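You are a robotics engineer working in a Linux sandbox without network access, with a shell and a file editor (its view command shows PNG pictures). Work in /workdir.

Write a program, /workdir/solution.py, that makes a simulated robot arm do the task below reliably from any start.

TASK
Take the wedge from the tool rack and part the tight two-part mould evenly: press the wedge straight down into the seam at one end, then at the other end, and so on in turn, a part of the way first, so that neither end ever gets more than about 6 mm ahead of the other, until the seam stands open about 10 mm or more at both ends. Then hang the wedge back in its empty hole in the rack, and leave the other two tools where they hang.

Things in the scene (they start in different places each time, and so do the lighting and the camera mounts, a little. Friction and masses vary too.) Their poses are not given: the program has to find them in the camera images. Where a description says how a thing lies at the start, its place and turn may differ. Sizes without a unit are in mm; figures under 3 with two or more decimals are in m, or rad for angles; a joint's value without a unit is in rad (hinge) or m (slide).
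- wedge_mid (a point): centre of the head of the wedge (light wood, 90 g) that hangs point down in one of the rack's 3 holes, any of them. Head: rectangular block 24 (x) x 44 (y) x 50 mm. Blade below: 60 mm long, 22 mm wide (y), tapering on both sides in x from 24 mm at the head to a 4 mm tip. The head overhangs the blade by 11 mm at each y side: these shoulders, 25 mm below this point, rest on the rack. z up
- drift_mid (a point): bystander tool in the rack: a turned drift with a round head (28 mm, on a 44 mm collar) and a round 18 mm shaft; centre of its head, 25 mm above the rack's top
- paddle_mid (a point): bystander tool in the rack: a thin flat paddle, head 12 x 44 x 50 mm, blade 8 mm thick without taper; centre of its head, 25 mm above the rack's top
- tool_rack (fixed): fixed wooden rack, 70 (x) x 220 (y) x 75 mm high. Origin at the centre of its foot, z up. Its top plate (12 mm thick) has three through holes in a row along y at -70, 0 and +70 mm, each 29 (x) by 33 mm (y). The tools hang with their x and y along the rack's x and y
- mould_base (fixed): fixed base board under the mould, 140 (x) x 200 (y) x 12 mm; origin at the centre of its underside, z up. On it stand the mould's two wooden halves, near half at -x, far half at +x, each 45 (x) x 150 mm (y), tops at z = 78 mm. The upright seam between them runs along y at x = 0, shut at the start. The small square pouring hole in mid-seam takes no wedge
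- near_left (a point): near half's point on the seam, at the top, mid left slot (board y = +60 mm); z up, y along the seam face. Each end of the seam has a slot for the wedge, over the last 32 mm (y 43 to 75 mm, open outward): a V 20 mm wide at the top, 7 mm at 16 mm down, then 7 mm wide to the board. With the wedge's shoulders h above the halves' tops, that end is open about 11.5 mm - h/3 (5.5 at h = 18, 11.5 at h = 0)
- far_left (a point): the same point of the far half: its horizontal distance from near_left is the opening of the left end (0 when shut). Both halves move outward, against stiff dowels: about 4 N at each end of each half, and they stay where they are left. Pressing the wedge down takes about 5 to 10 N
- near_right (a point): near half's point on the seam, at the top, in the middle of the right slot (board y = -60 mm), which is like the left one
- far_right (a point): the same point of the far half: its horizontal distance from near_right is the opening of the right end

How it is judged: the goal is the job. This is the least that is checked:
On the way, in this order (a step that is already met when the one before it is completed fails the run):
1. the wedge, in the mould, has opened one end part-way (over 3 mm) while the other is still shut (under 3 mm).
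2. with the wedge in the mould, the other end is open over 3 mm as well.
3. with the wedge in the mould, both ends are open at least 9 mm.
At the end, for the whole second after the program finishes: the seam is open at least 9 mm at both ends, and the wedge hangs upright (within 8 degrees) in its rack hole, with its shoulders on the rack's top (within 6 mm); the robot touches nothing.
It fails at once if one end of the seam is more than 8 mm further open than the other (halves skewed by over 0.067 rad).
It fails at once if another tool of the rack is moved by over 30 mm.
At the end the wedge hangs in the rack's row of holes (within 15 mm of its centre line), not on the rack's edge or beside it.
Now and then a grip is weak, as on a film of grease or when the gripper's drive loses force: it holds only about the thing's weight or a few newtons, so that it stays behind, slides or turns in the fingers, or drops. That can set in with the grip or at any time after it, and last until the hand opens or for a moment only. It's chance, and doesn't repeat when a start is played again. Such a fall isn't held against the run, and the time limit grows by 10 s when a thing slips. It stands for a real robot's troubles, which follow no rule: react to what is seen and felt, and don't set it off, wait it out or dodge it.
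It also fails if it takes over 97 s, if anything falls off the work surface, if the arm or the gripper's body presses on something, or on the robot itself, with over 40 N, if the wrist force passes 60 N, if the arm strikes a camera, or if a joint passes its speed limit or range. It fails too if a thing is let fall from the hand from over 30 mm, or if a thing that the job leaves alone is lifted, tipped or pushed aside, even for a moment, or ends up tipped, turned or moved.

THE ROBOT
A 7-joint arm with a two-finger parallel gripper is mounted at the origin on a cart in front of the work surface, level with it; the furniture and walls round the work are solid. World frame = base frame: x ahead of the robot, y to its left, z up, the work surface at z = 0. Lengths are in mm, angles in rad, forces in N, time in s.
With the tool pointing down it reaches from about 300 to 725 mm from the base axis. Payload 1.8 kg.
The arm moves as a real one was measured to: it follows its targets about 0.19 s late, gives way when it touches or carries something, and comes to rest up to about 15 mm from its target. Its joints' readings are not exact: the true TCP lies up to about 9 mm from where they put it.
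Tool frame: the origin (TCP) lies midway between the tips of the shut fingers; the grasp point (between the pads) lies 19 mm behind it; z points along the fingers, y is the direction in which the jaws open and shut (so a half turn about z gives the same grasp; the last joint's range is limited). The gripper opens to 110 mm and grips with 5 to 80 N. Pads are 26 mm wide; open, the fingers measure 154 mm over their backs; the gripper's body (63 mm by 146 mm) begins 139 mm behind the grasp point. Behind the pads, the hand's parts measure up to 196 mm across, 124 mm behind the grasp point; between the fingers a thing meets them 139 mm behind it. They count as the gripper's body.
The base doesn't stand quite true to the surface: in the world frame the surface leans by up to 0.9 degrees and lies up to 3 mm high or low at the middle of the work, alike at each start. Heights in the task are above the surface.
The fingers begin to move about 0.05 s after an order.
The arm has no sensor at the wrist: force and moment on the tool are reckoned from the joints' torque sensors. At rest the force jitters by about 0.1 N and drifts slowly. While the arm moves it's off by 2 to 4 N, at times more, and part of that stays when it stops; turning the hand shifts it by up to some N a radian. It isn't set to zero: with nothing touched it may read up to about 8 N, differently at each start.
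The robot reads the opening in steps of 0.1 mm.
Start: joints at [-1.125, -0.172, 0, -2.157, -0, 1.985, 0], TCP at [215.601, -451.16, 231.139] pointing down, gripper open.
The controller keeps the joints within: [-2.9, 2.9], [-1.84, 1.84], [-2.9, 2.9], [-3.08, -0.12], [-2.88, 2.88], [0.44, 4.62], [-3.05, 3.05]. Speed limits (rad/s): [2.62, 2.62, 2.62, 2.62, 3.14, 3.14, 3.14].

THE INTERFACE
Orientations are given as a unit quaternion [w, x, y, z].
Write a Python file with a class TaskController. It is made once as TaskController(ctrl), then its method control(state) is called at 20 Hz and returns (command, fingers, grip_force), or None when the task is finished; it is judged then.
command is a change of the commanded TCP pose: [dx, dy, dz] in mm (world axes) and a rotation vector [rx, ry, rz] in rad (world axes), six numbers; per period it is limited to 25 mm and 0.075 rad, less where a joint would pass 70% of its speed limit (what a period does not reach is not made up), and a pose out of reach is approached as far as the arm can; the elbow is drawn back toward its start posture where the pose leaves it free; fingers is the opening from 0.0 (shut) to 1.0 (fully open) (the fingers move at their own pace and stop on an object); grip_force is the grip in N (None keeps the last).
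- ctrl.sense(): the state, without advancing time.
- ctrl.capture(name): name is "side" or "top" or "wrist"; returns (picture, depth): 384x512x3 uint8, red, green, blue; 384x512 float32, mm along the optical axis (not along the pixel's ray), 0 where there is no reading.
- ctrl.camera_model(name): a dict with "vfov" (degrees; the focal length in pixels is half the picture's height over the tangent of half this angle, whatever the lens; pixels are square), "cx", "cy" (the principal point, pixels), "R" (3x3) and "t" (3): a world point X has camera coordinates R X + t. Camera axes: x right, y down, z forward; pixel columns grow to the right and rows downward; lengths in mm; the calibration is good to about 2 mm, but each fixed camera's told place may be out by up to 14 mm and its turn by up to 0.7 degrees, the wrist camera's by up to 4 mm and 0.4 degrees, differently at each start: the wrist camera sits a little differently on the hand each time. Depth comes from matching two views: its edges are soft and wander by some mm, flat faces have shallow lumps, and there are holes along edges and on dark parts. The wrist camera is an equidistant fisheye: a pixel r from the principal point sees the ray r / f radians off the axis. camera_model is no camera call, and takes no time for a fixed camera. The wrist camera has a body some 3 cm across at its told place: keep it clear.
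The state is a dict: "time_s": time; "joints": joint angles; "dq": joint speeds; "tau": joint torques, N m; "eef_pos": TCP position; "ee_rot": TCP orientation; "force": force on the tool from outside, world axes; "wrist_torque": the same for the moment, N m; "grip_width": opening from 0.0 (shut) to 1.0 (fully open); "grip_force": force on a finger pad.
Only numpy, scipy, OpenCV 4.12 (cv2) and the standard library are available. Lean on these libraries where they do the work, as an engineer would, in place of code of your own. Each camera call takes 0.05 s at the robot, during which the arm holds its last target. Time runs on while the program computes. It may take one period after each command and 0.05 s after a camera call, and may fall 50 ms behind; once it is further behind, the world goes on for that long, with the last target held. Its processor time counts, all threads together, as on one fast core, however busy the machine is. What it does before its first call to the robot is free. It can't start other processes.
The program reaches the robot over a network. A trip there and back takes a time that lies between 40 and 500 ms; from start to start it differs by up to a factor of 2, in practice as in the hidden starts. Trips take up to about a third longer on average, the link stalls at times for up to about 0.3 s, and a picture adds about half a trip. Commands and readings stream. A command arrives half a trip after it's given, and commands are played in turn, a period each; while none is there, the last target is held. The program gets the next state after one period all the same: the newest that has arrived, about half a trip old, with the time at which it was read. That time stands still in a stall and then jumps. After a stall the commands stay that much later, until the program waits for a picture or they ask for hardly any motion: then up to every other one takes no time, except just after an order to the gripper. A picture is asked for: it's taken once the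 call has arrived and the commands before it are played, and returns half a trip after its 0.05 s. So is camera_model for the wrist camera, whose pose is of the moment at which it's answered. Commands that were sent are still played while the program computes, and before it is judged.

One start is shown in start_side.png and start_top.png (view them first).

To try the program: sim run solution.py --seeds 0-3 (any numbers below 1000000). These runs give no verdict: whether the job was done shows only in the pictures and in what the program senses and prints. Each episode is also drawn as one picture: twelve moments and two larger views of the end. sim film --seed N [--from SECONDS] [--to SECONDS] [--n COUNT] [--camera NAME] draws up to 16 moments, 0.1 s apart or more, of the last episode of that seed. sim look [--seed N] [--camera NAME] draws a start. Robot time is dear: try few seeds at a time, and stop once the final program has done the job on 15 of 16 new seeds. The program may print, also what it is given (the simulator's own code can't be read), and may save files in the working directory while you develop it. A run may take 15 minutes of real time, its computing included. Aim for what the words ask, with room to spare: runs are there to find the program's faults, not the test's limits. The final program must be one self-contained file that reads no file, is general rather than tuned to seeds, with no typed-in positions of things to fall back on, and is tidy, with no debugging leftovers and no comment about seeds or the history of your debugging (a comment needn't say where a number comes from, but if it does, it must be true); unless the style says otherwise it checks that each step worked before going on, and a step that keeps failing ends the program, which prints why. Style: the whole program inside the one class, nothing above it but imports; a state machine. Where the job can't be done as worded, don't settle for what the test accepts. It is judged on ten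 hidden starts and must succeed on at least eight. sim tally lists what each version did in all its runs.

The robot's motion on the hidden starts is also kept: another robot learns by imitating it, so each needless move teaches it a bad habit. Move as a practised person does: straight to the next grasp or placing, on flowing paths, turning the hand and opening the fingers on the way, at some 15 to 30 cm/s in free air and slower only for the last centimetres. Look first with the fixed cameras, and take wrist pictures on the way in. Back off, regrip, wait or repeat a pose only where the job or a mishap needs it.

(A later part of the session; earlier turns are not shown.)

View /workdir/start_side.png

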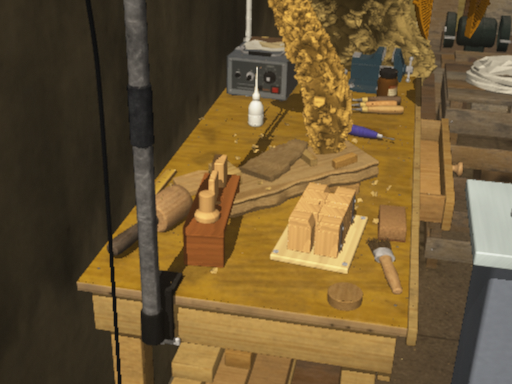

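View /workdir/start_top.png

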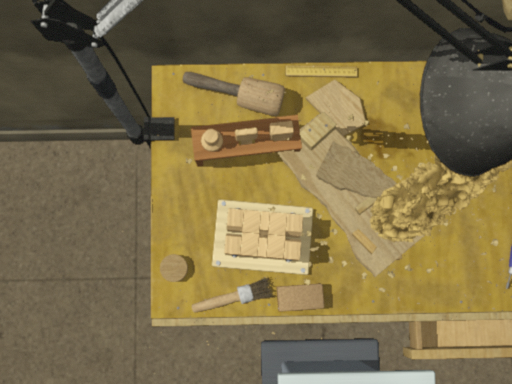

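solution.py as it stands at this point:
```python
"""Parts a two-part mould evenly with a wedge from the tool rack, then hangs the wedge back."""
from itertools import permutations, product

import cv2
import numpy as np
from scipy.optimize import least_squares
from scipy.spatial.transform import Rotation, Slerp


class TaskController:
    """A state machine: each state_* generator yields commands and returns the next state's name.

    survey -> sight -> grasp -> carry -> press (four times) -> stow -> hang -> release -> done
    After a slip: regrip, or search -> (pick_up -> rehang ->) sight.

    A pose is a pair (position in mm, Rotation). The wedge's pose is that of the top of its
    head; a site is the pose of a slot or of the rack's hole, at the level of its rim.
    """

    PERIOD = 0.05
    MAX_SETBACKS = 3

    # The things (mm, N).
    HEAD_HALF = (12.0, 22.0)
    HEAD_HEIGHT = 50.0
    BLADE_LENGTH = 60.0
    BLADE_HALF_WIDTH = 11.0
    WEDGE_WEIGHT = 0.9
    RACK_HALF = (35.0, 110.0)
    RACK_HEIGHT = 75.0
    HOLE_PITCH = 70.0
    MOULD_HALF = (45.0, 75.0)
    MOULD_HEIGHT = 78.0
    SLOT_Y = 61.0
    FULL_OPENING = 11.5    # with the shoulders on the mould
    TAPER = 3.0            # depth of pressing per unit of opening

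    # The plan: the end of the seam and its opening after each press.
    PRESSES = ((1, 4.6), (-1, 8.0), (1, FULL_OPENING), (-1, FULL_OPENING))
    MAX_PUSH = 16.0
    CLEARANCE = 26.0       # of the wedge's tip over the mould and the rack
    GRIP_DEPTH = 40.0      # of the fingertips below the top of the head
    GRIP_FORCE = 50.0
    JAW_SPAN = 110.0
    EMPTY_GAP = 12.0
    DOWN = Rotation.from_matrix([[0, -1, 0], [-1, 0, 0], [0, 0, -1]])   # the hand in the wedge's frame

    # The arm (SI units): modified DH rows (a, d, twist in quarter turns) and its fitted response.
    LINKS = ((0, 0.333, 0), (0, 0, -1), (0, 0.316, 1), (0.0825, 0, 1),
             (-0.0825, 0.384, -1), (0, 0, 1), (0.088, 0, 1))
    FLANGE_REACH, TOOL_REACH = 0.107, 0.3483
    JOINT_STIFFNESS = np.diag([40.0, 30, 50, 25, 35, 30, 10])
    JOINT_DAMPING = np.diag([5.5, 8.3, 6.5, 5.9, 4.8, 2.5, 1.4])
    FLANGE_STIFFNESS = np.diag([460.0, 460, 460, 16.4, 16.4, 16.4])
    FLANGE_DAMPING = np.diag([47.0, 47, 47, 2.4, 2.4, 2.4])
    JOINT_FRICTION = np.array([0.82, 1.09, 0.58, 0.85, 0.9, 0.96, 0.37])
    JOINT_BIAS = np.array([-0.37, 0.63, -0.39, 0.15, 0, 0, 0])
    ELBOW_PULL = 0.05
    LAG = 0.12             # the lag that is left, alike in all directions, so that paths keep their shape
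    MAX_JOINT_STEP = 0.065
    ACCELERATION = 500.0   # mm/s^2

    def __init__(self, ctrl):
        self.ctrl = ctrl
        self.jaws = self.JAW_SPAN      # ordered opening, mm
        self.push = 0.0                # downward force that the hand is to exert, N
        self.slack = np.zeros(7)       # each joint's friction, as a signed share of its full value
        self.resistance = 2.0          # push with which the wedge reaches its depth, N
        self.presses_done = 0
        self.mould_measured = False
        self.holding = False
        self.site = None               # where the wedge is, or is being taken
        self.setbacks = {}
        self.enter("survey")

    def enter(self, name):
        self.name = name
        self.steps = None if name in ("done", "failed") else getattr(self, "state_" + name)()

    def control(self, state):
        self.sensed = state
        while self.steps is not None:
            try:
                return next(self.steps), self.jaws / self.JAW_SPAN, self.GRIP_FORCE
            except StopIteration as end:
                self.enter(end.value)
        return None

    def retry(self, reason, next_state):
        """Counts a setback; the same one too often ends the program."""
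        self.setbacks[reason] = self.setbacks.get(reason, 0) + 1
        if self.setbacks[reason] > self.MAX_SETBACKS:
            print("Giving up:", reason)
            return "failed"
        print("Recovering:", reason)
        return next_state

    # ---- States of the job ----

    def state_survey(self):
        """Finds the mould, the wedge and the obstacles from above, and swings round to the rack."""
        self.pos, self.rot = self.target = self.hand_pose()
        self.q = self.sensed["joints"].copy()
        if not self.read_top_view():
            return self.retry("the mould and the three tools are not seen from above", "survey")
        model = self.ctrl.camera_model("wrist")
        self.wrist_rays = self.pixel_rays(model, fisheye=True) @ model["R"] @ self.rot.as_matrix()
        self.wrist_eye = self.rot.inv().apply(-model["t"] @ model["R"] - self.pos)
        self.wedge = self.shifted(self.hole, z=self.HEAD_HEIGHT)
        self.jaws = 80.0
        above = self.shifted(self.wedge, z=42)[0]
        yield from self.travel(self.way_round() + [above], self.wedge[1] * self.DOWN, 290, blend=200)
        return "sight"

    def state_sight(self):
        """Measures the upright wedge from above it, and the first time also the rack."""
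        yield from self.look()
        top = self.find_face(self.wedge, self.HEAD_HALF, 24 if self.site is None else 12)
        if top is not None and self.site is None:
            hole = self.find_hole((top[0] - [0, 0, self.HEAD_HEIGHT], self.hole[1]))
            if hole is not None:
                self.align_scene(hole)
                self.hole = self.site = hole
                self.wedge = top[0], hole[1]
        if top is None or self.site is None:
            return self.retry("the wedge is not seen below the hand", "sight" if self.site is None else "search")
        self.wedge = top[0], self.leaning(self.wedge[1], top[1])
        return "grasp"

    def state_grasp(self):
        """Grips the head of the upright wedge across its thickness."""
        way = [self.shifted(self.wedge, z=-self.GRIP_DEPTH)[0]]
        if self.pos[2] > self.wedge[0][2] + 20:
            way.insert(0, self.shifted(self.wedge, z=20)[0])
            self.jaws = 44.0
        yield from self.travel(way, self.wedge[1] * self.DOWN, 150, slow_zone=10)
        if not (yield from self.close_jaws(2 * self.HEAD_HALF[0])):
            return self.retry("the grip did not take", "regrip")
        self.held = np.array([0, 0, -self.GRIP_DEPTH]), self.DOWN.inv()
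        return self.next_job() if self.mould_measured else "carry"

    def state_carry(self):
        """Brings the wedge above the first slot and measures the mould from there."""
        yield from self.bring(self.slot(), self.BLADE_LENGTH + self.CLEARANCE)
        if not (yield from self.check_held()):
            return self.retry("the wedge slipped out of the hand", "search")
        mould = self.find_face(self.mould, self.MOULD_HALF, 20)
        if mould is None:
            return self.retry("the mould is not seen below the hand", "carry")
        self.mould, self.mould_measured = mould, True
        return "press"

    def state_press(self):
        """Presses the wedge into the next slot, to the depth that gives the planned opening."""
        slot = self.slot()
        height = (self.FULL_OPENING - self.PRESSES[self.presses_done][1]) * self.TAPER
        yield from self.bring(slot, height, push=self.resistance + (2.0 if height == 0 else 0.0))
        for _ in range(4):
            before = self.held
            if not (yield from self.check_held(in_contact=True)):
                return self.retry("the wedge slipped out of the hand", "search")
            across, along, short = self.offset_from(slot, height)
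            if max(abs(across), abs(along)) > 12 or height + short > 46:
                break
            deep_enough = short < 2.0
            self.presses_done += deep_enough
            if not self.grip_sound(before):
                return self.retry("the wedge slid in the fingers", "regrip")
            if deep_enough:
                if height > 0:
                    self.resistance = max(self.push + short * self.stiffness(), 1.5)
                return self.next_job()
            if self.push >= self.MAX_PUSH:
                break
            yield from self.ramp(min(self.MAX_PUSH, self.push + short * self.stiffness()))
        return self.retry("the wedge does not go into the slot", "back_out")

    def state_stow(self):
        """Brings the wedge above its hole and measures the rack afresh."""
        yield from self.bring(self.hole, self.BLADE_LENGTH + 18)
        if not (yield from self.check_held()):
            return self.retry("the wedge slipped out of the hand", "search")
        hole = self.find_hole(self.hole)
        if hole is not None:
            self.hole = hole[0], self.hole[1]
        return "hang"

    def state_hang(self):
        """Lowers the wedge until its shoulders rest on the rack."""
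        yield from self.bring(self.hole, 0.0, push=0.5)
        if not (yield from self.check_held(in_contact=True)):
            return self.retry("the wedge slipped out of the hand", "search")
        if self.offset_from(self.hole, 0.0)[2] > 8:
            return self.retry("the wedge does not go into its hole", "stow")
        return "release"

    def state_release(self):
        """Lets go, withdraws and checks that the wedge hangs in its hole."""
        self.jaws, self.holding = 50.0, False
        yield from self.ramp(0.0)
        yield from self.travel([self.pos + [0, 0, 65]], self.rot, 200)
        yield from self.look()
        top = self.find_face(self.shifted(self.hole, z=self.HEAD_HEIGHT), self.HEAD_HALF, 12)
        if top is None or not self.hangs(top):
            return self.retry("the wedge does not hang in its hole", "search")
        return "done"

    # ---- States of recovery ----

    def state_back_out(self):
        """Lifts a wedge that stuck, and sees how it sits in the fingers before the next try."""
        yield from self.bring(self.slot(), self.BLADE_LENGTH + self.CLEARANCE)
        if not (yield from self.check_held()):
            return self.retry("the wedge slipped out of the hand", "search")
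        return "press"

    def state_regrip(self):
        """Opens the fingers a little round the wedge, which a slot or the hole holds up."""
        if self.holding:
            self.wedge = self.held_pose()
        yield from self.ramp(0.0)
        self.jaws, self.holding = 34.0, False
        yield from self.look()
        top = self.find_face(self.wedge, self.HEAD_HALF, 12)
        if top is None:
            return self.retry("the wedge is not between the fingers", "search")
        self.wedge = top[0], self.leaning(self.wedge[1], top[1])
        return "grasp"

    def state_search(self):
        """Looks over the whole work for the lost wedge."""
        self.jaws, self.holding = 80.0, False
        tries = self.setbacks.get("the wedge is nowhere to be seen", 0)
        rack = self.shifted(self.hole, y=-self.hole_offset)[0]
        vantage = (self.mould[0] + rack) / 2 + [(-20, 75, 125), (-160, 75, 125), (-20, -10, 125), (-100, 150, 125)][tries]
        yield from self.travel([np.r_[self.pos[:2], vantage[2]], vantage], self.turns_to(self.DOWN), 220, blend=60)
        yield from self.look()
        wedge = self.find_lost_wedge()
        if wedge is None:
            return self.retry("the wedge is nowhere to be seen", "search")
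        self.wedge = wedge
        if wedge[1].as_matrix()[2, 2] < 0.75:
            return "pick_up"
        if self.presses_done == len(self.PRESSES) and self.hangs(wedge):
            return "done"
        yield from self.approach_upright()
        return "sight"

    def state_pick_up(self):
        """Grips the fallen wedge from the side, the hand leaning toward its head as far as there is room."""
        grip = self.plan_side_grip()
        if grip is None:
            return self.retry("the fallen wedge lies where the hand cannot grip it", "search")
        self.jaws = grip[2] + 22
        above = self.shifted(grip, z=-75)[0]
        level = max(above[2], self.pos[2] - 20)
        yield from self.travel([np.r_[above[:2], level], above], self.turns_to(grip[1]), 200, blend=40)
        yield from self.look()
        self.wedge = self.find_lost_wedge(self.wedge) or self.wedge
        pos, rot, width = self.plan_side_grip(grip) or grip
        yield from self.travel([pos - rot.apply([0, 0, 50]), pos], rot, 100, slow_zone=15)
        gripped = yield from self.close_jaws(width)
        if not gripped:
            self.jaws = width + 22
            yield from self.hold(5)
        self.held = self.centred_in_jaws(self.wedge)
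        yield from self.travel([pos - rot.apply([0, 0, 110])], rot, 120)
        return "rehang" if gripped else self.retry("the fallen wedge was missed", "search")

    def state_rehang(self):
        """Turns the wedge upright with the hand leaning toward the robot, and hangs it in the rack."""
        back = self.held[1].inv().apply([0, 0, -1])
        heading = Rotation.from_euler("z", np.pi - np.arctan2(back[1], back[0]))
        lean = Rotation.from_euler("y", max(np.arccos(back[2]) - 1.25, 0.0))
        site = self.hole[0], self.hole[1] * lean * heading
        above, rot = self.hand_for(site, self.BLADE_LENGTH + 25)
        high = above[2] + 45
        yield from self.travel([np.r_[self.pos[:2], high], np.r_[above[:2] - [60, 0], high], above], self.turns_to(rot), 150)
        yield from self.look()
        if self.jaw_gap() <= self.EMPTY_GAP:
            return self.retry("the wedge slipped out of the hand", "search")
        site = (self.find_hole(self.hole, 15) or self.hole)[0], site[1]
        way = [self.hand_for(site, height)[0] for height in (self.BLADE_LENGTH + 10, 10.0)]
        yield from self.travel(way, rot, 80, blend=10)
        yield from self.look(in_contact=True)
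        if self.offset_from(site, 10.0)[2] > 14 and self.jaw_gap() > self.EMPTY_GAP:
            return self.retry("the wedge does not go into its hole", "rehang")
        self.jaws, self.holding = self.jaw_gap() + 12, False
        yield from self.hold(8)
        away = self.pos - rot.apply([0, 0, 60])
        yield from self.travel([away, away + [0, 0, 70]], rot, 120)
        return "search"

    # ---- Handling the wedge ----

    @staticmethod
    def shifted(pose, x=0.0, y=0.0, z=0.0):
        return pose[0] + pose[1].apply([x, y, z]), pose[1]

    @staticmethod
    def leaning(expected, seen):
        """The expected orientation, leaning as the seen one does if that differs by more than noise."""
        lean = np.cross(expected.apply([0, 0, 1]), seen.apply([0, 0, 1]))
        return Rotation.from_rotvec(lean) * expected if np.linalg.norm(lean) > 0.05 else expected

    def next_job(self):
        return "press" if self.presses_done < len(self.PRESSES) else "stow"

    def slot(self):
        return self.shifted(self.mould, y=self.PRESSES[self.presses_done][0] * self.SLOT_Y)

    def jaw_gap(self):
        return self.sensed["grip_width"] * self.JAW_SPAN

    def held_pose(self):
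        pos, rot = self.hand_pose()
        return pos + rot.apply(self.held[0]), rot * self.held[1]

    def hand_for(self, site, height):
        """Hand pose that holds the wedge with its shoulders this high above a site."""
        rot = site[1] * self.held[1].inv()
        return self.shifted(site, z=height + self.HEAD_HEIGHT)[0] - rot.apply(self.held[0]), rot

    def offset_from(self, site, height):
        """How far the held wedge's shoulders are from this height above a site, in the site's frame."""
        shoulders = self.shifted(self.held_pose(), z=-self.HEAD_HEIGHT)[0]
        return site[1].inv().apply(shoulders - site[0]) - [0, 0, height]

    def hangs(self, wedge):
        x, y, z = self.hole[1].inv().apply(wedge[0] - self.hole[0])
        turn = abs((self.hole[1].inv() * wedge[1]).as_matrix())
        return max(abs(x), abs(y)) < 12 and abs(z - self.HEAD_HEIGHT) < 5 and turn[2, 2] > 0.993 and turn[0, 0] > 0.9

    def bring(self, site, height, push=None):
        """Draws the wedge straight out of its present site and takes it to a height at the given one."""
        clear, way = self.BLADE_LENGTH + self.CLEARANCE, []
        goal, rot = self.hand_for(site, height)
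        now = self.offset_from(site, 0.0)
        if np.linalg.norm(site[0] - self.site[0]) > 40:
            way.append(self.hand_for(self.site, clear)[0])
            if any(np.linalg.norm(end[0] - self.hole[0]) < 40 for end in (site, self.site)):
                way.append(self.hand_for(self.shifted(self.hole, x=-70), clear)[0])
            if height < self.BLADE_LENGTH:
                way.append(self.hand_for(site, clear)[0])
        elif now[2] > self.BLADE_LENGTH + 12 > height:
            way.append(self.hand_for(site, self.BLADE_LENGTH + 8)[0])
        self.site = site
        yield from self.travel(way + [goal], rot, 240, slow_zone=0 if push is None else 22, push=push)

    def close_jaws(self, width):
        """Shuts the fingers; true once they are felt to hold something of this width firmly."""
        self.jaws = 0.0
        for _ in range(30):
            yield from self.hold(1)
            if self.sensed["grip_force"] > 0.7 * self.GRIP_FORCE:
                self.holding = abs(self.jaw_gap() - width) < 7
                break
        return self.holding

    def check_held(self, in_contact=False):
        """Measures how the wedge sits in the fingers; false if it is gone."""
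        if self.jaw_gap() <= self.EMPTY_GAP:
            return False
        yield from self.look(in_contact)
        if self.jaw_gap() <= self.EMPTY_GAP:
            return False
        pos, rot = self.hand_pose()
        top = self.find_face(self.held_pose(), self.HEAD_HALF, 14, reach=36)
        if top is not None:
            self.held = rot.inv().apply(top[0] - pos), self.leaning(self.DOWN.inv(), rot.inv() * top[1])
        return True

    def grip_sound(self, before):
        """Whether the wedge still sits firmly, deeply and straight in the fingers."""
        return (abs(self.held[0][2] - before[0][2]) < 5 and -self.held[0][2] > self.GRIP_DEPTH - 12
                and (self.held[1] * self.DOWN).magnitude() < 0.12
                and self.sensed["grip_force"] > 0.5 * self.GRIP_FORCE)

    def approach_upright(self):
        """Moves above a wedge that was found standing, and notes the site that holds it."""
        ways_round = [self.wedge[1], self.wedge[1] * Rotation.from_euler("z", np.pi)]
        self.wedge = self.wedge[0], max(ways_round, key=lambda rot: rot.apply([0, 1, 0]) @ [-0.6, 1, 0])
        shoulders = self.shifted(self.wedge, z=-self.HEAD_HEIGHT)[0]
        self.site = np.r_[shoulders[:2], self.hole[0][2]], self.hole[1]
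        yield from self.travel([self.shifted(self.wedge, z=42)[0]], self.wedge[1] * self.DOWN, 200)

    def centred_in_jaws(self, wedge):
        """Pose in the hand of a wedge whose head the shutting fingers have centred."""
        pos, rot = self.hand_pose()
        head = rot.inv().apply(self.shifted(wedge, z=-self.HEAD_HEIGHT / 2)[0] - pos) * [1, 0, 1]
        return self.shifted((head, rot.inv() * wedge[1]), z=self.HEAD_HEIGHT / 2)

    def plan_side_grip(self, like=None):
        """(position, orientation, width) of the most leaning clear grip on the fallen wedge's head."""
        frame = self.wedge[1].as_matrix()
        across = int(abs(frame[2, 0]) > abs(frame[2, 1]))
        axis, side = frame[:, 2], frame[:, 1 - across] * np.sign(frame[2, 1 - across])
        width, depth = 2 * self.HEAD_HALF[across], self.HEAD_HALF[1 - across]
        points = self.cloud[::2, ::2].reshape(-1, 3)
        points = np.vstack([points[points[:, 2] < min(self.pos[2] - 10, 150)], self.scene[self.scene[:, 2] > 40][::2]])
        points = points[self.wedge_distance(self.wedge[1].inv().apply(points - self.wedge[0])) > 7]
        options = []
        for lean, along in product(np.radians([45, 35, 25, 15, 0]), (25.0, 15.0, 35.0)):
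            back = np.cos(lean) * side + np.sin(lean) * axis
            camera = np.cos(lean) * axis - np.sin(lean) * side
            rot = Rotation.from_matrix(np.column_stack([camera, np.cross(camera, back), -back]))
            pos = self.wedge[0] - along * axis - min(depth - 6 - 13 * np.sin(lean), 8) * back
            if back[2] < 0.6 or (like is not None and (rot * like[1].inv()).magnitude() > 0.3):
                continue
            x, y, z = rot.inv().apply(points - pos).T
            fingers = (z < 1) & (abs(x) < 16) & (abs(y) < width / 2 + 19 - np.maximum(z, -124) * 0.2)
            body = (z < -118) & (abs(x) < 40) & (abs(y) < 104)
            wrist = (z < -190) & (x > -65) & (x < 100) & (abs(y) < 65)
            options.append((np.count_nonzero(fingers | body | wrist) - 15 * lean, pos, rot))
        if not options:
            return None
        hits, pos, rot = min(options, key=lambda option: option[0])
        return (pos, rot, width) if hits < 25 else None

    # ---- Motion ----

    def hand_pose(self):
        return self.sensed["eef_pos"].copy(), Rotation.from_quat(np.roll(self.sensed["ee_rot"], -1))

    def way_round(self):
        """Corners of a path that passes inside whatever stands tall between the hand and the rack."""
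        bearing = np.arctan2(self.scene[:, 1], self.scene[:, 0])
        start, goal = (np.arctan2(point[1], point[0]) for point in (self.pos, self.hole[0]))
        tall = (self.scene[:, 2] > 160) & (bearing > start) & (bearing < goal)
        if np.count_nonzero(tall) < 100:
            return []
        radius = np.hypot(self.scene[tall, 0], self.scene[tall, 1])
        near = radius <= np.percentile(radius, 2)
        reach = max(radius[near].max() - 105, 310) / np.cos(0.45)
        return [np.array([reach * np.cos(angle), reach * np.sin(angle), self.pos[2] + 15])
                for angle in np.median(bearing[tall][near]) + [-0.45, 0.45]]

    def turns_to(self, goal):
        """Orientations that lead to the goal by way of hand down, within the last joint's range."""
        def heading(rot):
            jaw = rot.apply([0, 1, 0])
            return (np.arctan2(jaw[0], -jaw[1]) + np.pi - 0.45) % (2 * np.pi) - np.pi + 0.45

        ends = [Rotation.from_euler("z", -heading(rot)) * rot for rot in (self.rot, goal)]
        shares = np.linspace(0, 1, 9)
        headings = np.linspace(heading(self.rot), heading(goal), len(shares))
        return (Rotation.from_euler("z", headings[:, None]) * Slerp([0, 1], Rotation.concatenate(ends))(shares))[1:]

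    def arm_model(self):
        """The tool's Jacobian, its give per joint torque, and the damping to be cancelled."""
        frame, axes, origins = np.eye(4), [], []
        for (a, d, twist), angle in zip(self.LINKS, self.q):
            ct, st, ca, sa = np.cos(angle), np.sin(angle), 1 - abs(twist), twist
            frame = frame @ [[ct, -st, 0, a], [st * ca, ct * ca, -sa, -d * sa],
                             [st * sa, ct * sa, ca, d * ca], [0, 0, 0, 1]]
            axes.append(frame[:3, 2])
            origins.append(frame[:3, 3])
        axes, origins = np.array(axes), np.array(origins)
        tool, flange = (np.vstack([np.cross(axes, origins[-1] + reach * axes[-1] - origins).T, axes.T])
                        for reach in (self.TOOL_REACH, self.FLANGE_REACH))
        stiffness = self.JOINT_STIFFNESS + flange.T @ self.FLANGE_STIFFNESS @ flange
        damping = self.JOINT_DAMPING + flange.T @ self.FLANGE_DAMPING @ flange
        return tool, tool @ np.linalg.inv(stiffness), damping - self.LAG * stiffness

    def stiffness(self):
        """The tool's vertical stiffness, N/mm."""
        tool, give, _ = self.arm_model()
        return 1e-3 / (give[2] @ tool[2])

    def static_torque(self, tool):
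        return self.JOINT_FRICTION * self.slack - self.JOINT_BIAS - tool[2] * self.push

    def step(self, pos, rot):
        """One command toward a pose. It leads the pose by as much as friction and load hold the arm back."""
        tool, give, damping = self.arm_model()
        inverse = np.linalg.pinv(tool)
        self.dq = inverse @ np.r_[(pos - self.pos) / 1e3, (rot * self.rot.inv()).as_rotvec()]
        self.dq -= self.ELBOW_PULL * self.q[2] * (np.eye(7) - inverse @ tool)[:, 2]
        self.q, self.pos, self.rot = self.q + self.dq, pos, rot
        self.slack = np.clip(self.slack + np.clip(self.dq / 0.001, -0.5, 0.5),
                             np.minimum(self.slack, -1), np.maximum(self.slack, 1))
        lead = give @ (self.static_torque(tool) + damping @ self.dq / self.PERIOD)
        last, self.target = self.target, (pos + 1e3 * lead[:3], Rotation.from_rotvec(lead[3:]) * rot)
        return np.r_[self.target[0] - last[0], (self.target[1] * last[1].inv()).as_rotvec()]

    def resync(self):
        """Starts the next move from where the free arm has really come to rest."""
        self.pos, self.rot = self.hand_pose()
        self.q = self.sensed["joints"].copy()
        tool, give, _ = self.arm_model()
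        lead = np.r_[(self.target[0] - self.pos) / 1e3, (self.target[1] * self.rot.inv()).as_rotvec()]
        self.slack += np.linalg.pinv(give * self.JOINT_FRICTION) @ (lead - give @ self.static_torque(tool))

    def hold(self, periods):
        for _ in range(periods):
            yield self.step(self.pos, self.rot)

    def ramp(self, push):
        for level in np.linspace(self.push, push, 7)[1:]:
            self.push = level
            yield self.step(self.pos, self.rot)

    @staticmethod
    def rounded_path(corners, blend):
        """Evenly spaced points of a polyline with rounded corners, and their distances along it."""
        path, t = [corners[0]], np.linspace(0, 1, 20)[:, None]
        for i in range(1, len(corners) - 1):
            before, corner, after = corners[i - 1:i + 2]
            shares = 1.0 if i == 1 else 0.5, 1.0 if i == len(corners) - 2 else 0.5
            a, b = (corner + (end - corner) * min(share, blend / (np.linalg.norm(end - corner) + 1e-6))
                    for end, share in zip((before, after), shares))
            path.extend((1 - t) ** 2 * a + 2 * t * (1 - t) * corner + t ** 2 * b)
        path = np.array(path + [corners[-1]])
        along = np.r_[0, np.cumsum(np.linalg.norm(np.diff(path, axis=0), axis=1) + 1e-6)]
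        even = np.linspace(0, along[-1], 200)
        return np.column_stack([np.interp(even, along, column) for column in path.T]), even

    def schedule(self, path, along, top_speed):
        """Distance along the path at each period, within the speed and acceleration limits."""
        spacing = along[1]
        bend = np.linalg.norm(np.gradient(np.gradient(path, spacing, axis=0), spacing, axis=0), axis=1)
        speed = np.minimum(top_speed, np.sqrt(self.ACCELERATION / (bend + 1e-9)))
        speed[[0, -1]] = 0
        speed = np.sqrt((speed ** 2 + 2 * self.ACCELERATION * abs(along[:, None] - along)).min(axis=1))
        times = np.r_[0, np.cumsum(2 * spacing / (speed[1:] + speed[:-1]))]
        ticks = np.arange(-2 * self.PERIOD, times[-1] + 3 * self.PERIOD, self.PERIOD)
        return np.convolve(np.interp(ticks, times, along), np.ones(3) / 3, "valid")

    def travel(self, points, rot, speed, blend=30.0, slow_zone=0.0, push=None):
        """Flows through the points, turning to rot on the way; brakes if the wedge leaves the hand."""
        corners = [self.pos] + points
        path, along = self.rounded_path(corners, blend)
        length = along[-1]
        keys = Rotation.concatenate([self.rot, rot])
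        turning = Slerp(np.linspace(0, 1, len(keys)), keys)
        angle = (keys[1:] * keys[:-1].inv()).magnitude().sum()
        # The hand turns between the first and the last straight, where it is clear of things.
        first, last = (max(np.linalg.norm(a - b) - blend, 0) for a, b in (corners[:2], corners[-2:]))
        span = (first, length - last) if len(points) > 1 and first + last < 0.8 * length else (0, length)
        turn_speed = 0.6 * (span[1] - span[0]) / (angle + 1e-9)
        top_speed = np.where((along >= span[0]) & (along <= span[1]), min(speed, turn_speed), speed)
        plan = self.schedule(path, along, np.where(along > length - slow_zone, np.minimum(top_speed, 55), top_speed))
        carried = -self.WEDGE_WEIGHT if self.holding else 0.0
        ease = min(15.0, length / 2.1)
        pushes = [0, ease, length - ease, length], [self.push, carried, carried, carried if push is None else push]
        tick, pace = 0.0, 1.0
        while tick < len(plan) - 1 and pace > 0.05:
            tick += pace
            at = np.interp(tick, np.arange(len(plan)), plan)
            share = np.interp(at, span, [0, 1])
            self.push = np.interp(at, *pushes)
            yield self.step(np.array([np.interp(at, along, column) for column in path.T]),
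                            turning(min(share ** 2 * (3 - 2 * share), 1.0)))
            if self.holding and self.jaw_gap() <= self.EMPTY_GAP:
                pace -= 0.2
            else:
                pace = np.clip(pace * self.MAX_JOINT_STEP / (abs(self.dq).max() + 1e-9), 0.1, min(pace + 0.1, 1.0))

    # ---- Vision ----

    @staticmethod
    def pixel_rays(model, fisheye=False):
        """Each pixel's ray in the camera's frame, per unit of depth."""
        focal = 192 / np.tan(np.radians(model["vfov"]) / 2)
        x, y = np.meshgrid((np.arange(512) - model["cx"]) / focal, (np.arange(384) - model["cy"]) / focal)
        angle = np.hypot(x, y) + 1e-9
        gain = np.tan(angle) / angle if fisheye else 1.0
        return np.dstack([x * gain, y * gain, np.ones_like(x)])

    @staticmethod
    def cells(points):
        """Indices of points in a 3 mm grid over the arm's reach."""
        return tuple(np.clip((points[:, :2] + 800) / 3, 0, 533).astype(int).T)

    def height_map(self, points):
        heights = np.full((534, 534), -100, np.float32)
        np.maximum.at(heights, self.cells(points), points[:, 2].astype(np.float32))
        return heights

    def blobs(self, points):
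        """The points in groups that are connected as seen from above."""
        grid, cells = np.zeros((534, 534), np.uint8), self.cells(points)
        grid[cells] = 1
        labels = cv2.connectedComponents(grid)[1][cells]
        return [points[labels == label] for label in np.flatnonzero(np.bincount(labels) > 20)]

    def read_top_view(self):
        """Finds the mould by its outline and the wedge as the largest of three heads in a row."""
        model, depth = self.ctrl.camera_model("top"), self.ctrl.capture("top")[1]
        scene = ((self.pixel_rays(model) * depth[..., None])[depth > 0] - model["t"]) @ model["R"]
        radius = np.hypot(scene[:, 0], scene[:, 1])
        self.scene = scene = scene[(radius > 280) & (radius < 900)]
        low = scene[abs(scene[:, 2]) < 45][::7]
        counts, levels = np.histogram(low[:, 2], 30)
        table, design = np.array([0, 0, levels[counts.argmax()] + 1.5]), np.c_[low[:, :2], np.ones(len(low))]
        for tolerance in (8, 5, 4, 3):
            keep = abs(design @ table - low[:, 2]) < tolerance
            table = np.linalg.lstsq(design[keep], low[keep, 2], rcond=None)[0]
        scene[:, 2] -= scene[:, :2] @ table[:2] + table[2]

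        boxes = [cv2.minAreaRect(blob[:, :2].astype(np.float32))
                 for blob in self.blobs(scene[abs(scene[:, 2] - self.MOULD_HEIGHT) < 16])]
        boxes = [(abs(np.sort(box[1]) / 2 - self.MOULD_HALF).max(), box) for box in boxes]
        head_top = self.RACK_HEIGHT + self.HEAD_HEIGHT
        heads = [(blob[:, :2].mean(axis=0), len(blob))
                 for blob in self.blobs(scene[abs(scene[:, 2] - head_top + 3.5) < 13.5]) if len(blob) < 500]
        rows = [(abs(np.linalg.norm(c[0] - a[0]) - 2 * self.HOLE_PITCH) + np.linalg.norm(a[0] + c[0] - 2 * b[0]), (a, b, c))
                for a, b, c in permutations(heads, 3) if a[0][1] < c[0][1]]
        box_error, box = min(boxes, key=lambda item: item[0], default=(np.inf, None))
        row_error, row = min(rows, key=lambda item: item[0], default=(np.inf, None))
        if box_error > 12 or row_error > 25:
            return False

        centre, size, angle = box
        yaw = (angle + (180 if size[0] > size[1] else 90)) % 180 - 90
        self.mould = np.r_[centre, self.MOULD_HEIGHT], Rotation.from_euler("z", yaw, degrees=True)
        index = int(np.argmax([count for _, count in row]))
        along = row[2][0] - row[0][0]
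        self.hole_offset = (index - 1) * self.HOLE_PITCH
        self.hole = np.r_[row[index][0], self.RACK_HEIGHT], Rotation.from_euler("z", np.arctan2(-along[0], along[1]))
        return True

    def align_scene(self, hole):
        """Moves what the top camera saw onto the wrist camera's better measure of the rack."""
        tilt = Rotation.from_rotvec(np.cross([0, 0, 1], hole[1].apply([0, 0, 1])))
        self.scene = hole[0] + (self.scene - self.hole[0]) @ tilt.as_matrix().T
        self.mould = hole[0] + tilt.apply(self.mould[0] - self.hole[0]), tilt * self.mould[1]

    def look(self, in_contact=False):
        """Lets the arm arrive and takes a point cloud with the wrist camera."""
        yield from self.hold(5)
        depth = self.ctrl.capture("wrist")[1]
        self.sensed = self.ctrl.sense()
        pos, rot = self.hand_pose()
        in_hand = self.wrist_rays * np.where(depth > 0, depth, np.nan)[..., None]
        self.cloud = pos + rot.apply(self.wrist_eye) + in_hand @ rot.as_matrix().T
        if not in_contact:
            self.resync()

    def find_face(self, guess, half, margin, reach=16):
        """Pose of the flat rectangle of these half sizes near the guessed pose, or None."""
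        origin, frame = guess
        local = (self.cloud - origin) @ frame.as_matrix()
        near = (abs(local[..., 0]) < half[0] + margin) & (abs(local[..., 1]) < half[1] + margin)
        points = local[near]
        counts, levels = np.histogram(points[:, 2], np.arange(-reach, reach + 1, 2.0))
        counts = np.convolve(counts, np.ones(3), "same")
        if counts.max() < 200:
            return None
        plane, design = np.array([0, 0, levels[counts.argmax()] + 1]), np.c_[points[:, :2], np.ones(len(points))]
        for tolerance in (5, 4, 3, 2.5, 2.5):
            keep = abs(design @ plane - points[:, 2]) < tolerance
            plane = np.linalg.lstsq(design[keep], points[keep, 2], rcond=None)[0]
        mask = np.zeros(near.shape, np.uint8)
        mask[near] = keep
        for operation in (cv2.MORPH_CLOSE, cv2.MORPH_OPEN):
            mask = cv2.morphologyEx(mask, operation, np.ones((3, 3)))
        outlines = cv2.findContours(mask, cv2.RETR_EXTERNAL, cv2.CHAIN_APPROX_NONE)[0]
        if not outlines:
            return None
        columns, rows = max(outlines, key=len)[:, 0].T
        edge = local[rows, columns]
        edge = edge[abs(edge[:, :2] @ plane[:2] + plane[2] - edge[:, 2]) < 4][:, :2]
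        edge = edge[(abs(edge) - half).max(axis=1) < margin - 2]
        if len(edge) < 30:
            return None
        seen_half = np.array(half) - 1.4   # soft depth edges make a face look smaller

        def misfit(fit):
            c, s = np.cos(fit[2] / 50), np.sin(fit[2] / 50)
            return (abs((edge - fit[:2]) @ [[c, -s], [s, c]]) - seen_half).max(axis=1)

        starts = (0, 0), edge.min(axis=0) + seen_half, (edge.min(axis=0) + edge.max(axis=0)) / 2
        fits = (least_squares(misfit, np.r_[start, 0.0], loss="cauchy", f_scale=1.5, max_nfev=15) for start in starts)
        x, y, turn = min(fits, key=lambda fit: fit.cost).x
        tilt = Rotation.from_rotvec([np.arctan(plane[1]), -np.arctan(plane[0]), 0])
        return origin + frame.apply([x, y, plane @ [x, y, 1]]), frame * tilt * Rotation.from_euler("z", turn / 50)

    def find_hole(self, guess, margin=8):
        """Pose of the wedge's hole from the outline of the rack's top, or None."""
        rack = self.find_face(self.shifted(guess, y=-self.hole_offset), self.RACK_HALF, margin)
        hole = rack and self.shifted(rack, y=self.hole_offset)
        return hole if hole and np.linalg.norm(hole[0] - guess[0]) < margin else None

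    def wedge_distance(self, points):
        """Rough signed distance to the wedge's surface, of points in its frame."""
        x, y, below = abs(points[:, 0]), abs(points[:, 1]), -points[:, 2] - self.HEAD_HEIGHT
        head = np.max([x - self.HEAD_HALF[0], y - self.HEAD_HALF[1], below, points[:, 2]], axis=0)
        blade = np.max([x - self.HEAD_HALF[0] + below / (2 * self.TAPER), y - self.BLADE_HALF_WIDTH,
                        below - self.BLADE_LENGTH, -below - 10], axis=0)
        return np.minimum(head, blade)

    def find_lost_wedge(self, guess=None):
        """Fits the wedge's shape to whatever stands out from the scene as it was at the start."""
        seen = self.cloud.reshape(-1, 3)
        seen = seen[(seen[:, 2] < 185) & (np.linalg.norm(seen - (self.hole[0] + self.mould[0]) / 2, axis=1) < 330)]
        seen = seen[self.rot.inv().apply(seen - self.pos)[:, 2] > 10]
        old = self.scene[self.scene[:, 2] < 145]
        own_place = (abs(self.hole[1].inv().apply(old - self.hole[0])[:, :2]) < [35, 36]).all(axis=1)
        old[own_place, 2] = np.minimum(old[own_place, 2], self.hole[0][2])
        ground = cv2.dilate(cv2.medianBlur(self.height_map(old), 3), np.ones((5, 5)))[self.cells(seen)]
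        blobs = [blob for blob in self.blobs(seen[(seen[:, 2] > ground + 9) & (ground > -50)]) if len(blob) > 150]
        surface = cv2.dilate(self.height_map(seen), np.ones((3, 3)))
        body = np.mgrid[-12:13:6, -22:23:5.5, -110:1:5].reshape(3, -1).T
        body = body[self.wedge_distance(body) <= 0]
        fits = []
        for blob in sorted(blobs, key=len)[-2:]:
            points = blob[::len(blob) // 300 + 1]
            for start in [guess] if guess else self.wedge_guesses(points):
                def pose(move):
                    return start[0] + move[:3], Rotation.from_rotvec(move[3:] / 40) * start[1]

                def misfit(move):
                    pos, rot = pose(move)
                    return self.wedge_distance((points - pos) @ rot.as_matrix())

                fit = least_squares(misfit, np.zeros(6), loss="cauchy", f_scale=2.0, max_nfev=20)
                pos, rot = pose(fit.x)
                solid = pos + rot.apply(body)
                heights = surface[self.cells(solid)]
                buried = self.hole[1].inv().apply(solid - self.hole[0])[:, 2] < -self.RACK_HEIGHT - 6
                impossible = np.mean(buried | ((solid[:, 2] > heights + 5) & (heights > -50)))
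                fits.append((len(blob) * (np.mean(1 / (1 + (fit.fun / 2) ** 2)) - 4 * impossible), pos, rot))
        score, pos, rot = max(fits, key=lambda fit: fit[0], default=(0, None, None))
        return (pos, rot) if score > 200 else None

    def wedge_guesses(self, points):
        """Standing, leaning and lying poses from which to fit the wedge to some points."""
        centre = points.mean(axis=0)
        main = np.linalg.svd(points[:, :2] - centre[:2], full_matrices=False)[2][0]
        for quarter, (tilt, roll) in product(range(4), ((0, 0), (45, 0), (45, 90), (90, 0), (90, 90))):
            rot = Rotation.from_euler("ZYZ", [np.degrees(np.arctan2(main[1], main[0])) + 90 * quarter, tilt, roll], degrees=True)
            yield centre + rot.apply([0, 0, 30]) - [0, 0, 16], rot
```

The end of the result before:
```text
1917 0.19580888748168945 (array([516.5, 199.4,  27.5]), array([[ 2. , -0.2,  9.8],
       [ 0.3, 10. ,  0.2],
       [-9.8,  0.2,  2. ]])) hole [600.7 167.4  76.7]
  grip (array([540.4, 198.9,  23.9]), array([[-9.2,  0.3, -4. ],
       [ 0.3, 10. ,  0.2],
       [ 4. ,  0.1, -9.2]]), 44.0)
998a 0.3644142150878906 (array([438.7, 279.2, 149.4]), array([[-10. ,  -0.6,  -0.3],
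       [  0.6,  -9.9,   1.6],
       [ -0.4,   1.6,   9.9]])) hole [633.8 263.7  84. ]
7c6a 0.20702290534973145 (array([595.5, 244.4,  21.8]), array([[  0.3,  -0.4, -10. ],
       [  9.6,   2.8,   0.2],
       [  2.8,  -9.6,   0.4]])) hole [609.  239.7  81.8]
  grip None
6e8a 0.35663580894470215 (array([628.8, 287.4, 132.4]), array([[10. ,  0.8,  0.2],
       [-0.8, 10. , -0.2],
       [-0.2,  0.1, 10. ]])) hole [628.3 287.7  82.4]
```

```bash
cd /workdir; python - <<'E'
s=open('solution.py').read()
s=s.replace("""        tries = self.setbacks.get("the wedge is nowhere to be seen", 0)
""","")
s=s.replace("""        vantage = (self.mould[0] + rack) / 2 + [(-20, 75, 125), (-160, 75, 125), (-20, -10, 125), (-100, 150, 125)][tries]
""","""        vantage = (self.mould[0] + rack) / 2 + self.VANTAGES[self.poor_views % len(self.VANTAGES)]
""")
s=s.replace("""            return self.retry("the wedge is nowhere""","""            self.poor_views += 1
            return self.retry("the wedge is nowhere""")
s=s.replace("""            return self.retry("the fallen wedge lies""","""            self.poor_views += 1
            return self.retry("the fallen wedge lies""")
s=s.replace("""        self.setbacks = {}
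""","""        self.setbacks = {}
        self.poor_views = 0
""")
s=s.replace("""    DOWN = Rot""","""    VANTAGES = ((-20, 70, 125), (-150, 70, 125), (-20, -10, 125), (-100, 150, 125))   # from between rack and mould
    DOWN = Rot""")
open('solution.py','w').write(s)
E
./go 11-14 d1.py
```

```text
seed 11: ran (35.7 s, 0.24 s of it while the program computed)
  peaks (forces smoothed over 0.04 s; joint_speed as a share of its limit): {'wrist_N': 7.03, 'joint_speed': 0.47}
  printed:
    log 24858_59fe
    [0.0] survey
    [4.2] sight
        err [-0.4  1.  -0.7] [ 0.1 -0.   0.2] q [-0.2  0.2  0.6 -1.9 -0.1  2.1  2.1]
        hole shift [ 1.2 -1.1  0.1]
    [5.1] grasp
    [6.7] carry
    DROP at tick 14
    Recovering: the wedge slipped out of the hand
    [8.3] search
        err [ 0.4  0.8 -1.8] [0.  0.1 0.1] q [ 0.3  0.1  0.2 -1.9 -0.   2.   2.1]
        found (array([599. , 173.3, 128.5]), array([-0.2, -0. , 10. ]), array([-9.9,  1.5, -0.2]))
    [11.6] sight
        err [ 2.6 -1.9 -1. ] [ 0.1 -0.1 -0. ] q [ 0.3  0.2  0.  -1.8 -0.   2.1  2. ]
    [12.4] grasp
    [14.0] carry
        err [-1.3  1.  -0.8] [-0. -0. -0.] q [ 0.4 -0.1  0.1 -2.2 -0.   2.1  2.2]
        at [-2.5  1.1 87.3] held [ -0.2   1.  -42. ] 0 push -0.9 grip 50
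    [16.7] press
        at [ 0.4  0.6 21. ] held [ -0.5   1.1 -42. ] 0 push 2.0 grip 50
    [18.5] press
        at [0.4 0.5 9.5] held [ -0.4   1.  -42. ] 0 push 2.2 grip 50
    [21.5] press
        at [ 0.6  0.7 -1.2] held [ -0.3   1.  -42. ] 0 push 3.5 grip 50
    [24.6] press
        at [ 0.4  0.7 -1.6] held [ -0.4   0.8 -42.1] 0 push 3.5 grip 50
    [27.8] stow
        err [ 1.5 -1.5 -2.4] [-0.1  0.1 -0. ] q [ 0.3  0.2 -0.  -1.8 -0.   2.1  2. ]
        at [ 1.6 -1.1 75.4] held [ -0.5   0.8 -42. ] 0 push -0.9 grip 50
        hole shift [-1.4  3.4 -0.6]
    [30.4] hang
        at [-0.2 -1.5 -0.2] held [ -0.3   1.2 -42. ] 0 push 0.5 grip 50
    [32.3] release
        err [-0.4 -0.2  4. ] [ 0.  -0.1  0. ] q [ 0.3  0.2 -0.  -1.9 -0.   2.1  2. ]
    [34.2] done
seed 12: ran (53.67 s, 0.48 s of it while the program computed)
  peaks (forces smoothed over 0.04 s; joint_speed as a share of its limit): {'wrist_N': 11.64, 'joint_speed': 0.67}
  printed:
    log 24858_6e15
    [0.0] survey
    [4.8] sight
        err [-0.5  0.6 -0.9] [ 0.  -0.1  0.1] q [ 0.   0.5  0.5 -1.5 -0.2  1.9  2. ]
        hole shift [ 1.1 -0.1  0.2]
    [5.7] grasp
    [7.5] carry
    DROP at tick 20
    Recovering: the wedge slipped out of the hand
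    [9.6] search
        err [ 0.8  0.8 -2. ] [0.  0.1 0.1] q [ 0.4  0.1  0.1 -1.9 -0.   2.   2.1]
        found (array([518.1, 258.3,  19.1]), array([-10. ,   0.2,  -0.2]), array([  0.2,   0.1, -10. ]))
    [11.8] pick_up
        grip (array([553.3, 257.7,  19.3]), array([ 4.4, -0. , -9. ]), 44.0)
        err [ 2.2  1.8 -2.6] [ 0.1 -0.1 -0.1] q [ 0.5  0.   0.  -2.5 -0.8  2.8 -1.9]
        found (array([509.6, 269.5,  18.8]), array([-10. ,   0. ,  -0.2]), array([  0.2,  -0. , -10. ]))
        grip (array([544.9, 269.5,  19.1]), array([ 4.4, -0. , -9. ]), 44.0)
    [25.0] rehang
        err [6.2 6.8 2. ] [1.1 0.  0.8] q [-1.1 -1.4  1.7 -2.3  2.6  2.8 -1.1]
        hole shift None
    Recovering: the wedge does not go into its hole
    [36.3] rehang
        err [ 5.9 -2.1 -0.7] [-0.3  0.   0.1] q [-1.  -1.6  1.7 -2.4  2.5  2.7 -0.9]
        hole shift None
    Recovering: the wedge does not go into its hole
    [41.6] rehang
        err [ 5.1 -1.8 -1. ] [-0.3  0.2  0.2] q [-1.  -1.6  1.7 -2.4  2.5  2.7 -0.9]
        hole shift None
    Recovering: the wedge does not go into its hole
    [46.8] rehang
        err [ 5.1 -1.8 -1. ] [-0.3  0.2  0.2] q [-1.  -1.6  1.7 -2.4  2.5  2.7 -0.9]
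        hole shift None
    Giving up: the wedge does not go into its hole
    [52.1] failed
seed 13: ran (37.82 s, 0.52 s of it while the program computed)
  peaks (forces smoothed over 0.04 s; joint_speed as a share of its limit): {'wrist_N': 5.93, 'joint_speed': 0.48}
  printed:
    log 24858_d2af
    [0.0] survey
    [4.5] sight
        err [-0.2  0.9 -0.8] [ 0.  -0.2  0.1] q [-0.   0.4  0.5 -1.6 -0.2  2.   2.3]
        hole shift [0.8 0.1 0.3]
    [5.4] grasp
    [7.0] carry
    DROP at tick 130
        err [-0.1 -0.5 -1.5] [-0.   0.  -0.2] q [ 0.5  0.1  0.2 -2.  -0.   2.1  2.4]
        at [-1.2  1.9 85.2] held [ -2.4   1.1 -40.7] 0 push -0.9 grip 50
    [10.0] press
        at [-1.  1. 20.] held [ -2.4   1.5 -40.7] 0 push 2.0 grip 50
    [11.8] press
        at [-0.3 -0.8  9.1] held [ -2.4   1.7 -40.7] 0 push 1.6 grip 50
    [15.1] press
    Recovering: the wedge slipped out of the hand
    [16.4] search
        err [ 1.3 -1.3 -1.5] [-0.1  0.  -0.1] q [ 0.6  0.2  0.  -1.8 -0.   2.   2.2]
        found (array([437.8, 220.3, 140.5]), array([-0.3, -1.1,  9.9]), array([ 9.9, -1. ,  0.2]))
    [20.2] sight
        err [-1.1 -1.4  0.1] [ 0.1 -0.   0. ] q [ 0.5 -0.2 -0.1 -2.4  0.1  2.2  2. ]
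    [21.0] grasp
    [22.8] press
        at [-1.3  3.4 -0.7] held [ -4.    1.6 -42.9] 0 push 3.5 grip 50
    [26.3] press
        at [-0.8 -0.8 -2.5] held [ -4.1   1.6 -43. ] 0 push 3.5 grip 50
    [29.6] stow
        err [ 1.3 -1.9 -2.3] [-0.1  0.1 -0. ] q [ 0.4  0.3 -0.  -1.7 -0.   2.   2.2]
        at [ 1.6 -1.6 75.5] held [ -4.    1.7 -42.9] 0 push -0.9 grip 50
        hole shift [-1.2  1.1 -1.5]
    [32.3] hang
        at [ 0.3 -1.3 -0.9] held [ -4.4   1.7 -42.9] 0 push 0.5 grip 50
    [34.3] release
        err [-1.1  0.2  3.9] [ 0.1 -0.1  0. ] q [ 0.4  0.3 -0.  -1.7 -0.   2.1  2.2]
    [36.3] done
seed 14: ran (49.83 s, 0.59 s of it while the program computed)
  peaks (forces smoothed over 0.04 s; joint_speed as a share of its limit): {'wrist_N': 21.25, 'joint_speed': 0.47}
  printed:
    log 24858_6592
    [0.0] survey
    [4.8] sight
        err [-0.6  0.3 -0.8] [-0.  -0.1  0.1] q [ 0.1  0.5  0.5 -1.5 -0.2  1.9  2.1]
        hole shift [1.4 0.9 0.3]
    [5.7] grasp
    [7.5] carry
    DROP at tick 14
    Recovering: the wedge slipped out of the hand
    [9.2] search
        err [ 0.6  1.  -1.8] [0.1 0.1 0.4] q [ 0.4  0.1  0.1 -1.8 -0.   2.   2. ]
        found (array([832.5, 338.6, 164. ]), array([-0.9, -2.3,  9.7]), array([10. ,  0.2,  0.9]))
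    [15.3] sight
        err [-161.9  -47.5   -6.9] [-6.5 15.8  2.3] q [ 0.3  0.9  0.1 -0.6  0.1  1.4  1.9]
    Recovering: the wedge is not seen below the hand
    [16.4] search
        err [-29.2  27.5  15. ] [-6.3 15.8 -1. ] q [ 0.4  0.4  0.1 -1.3  0.   1.5  2.1]
        found (array([626.9, 285.1, 130.9]), array([-0.3,  0.2, 10. ]), array([-10. ,  -0.3,  -0.3]))
    [20.3] sight
        err [-22.7 -19.   10.2] [-2.8  1.8 -2. ] q [ 0.4  0.4  0.  -1.6 -0.1  1.9  2.1]
    [21.4] grasp
    [23.3] carry
        err [-127.9  -24.9    7.2] [-6.4  8.8 -1.4] q [ 0.5 -0.3  0.1 -2.4 -0.   1.9  2. ]
        at [-130.3  -12.5  110. ] held [ 13.1   0.4 -52.1] 0 push -0.9 grip 50
    [26.1] press
        at [-7.3 -3.   2.8] held [ 13.4   0.6 -52.3] 0 push 2.0 grip 50
    [28.7] press
        at [-101.7  -62.1  -19. ] held [ 13.6   0.6 -52.3] 0 push 1.5 grip 50
    Recovering: the wedge does not go into the slot
    [31.8] back_out
        err [-125.4  -90.2   -5. ] [-7.6  6.8 -2.7] q [ 0.3 -0.4 -0.  -2.6 -0.1  2.   1.7]
        at [-140.   -65.3   85.5] held [ 13.5   0.5 -52.3] 0 push -0.9 grip 50
    [33.7] press
        at [-5.8 15.8 -4. ] held [ 13.2   0.5 -52.4] 0 push 1.5 grip 59
    Recovering: the wedge does not go into the slot
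    [36.4] back_out
        err [-69.2  -8.3  16. ] [-1.   3.4 -2.2] q [ 0.3 -0.3  0.  -2.4 -0.   2.1  1.7]
        at [-69.6   4.  103.9] held [ 13.6   0.6 -52.3] 0 push -0.9 grip 50
    [38.1] press
        at [ -4.1 -21.7 -10.4] held [ 13.3   0.6 -52.7] 0 push 1.5 grip 50
    Recovering: the wedge does not go into the slot
    [40.7] back_out
        err [-59.  -42.9   6.7] [-5.   2.4  0.1] q [ 0.3 -0.3  0.  -2.4 -0.1  2.1  1.7]
        at [-65.5 -31.4  95.1] held [ 13.6   0.6 -52.6] 0 push -0.9 grip 50
    [42.4] press
        at [ -5.1   3.6 -10.2] held [ 13.3   0.6 -52.6] 0 push 1.5 grip 61
    [45.0] press
        at [-113.5   11.4  -18.3] held [ 13.    0.7 -52.5] 0 push 3.5 grip 50
    Giving up: the wedge does not go into the slot
    [48.3] failed
seed 11 drawn, picture: /workdir/pics/film_35_11.png
seed 12 drawn, picture: /workdir/pics/film_35_12.png
seed 13 drawn, picture: /workdir/pics/film_35_13.png
seed 14 drawn, picture: /workdir/pics/film_35_14.png
4 run
```

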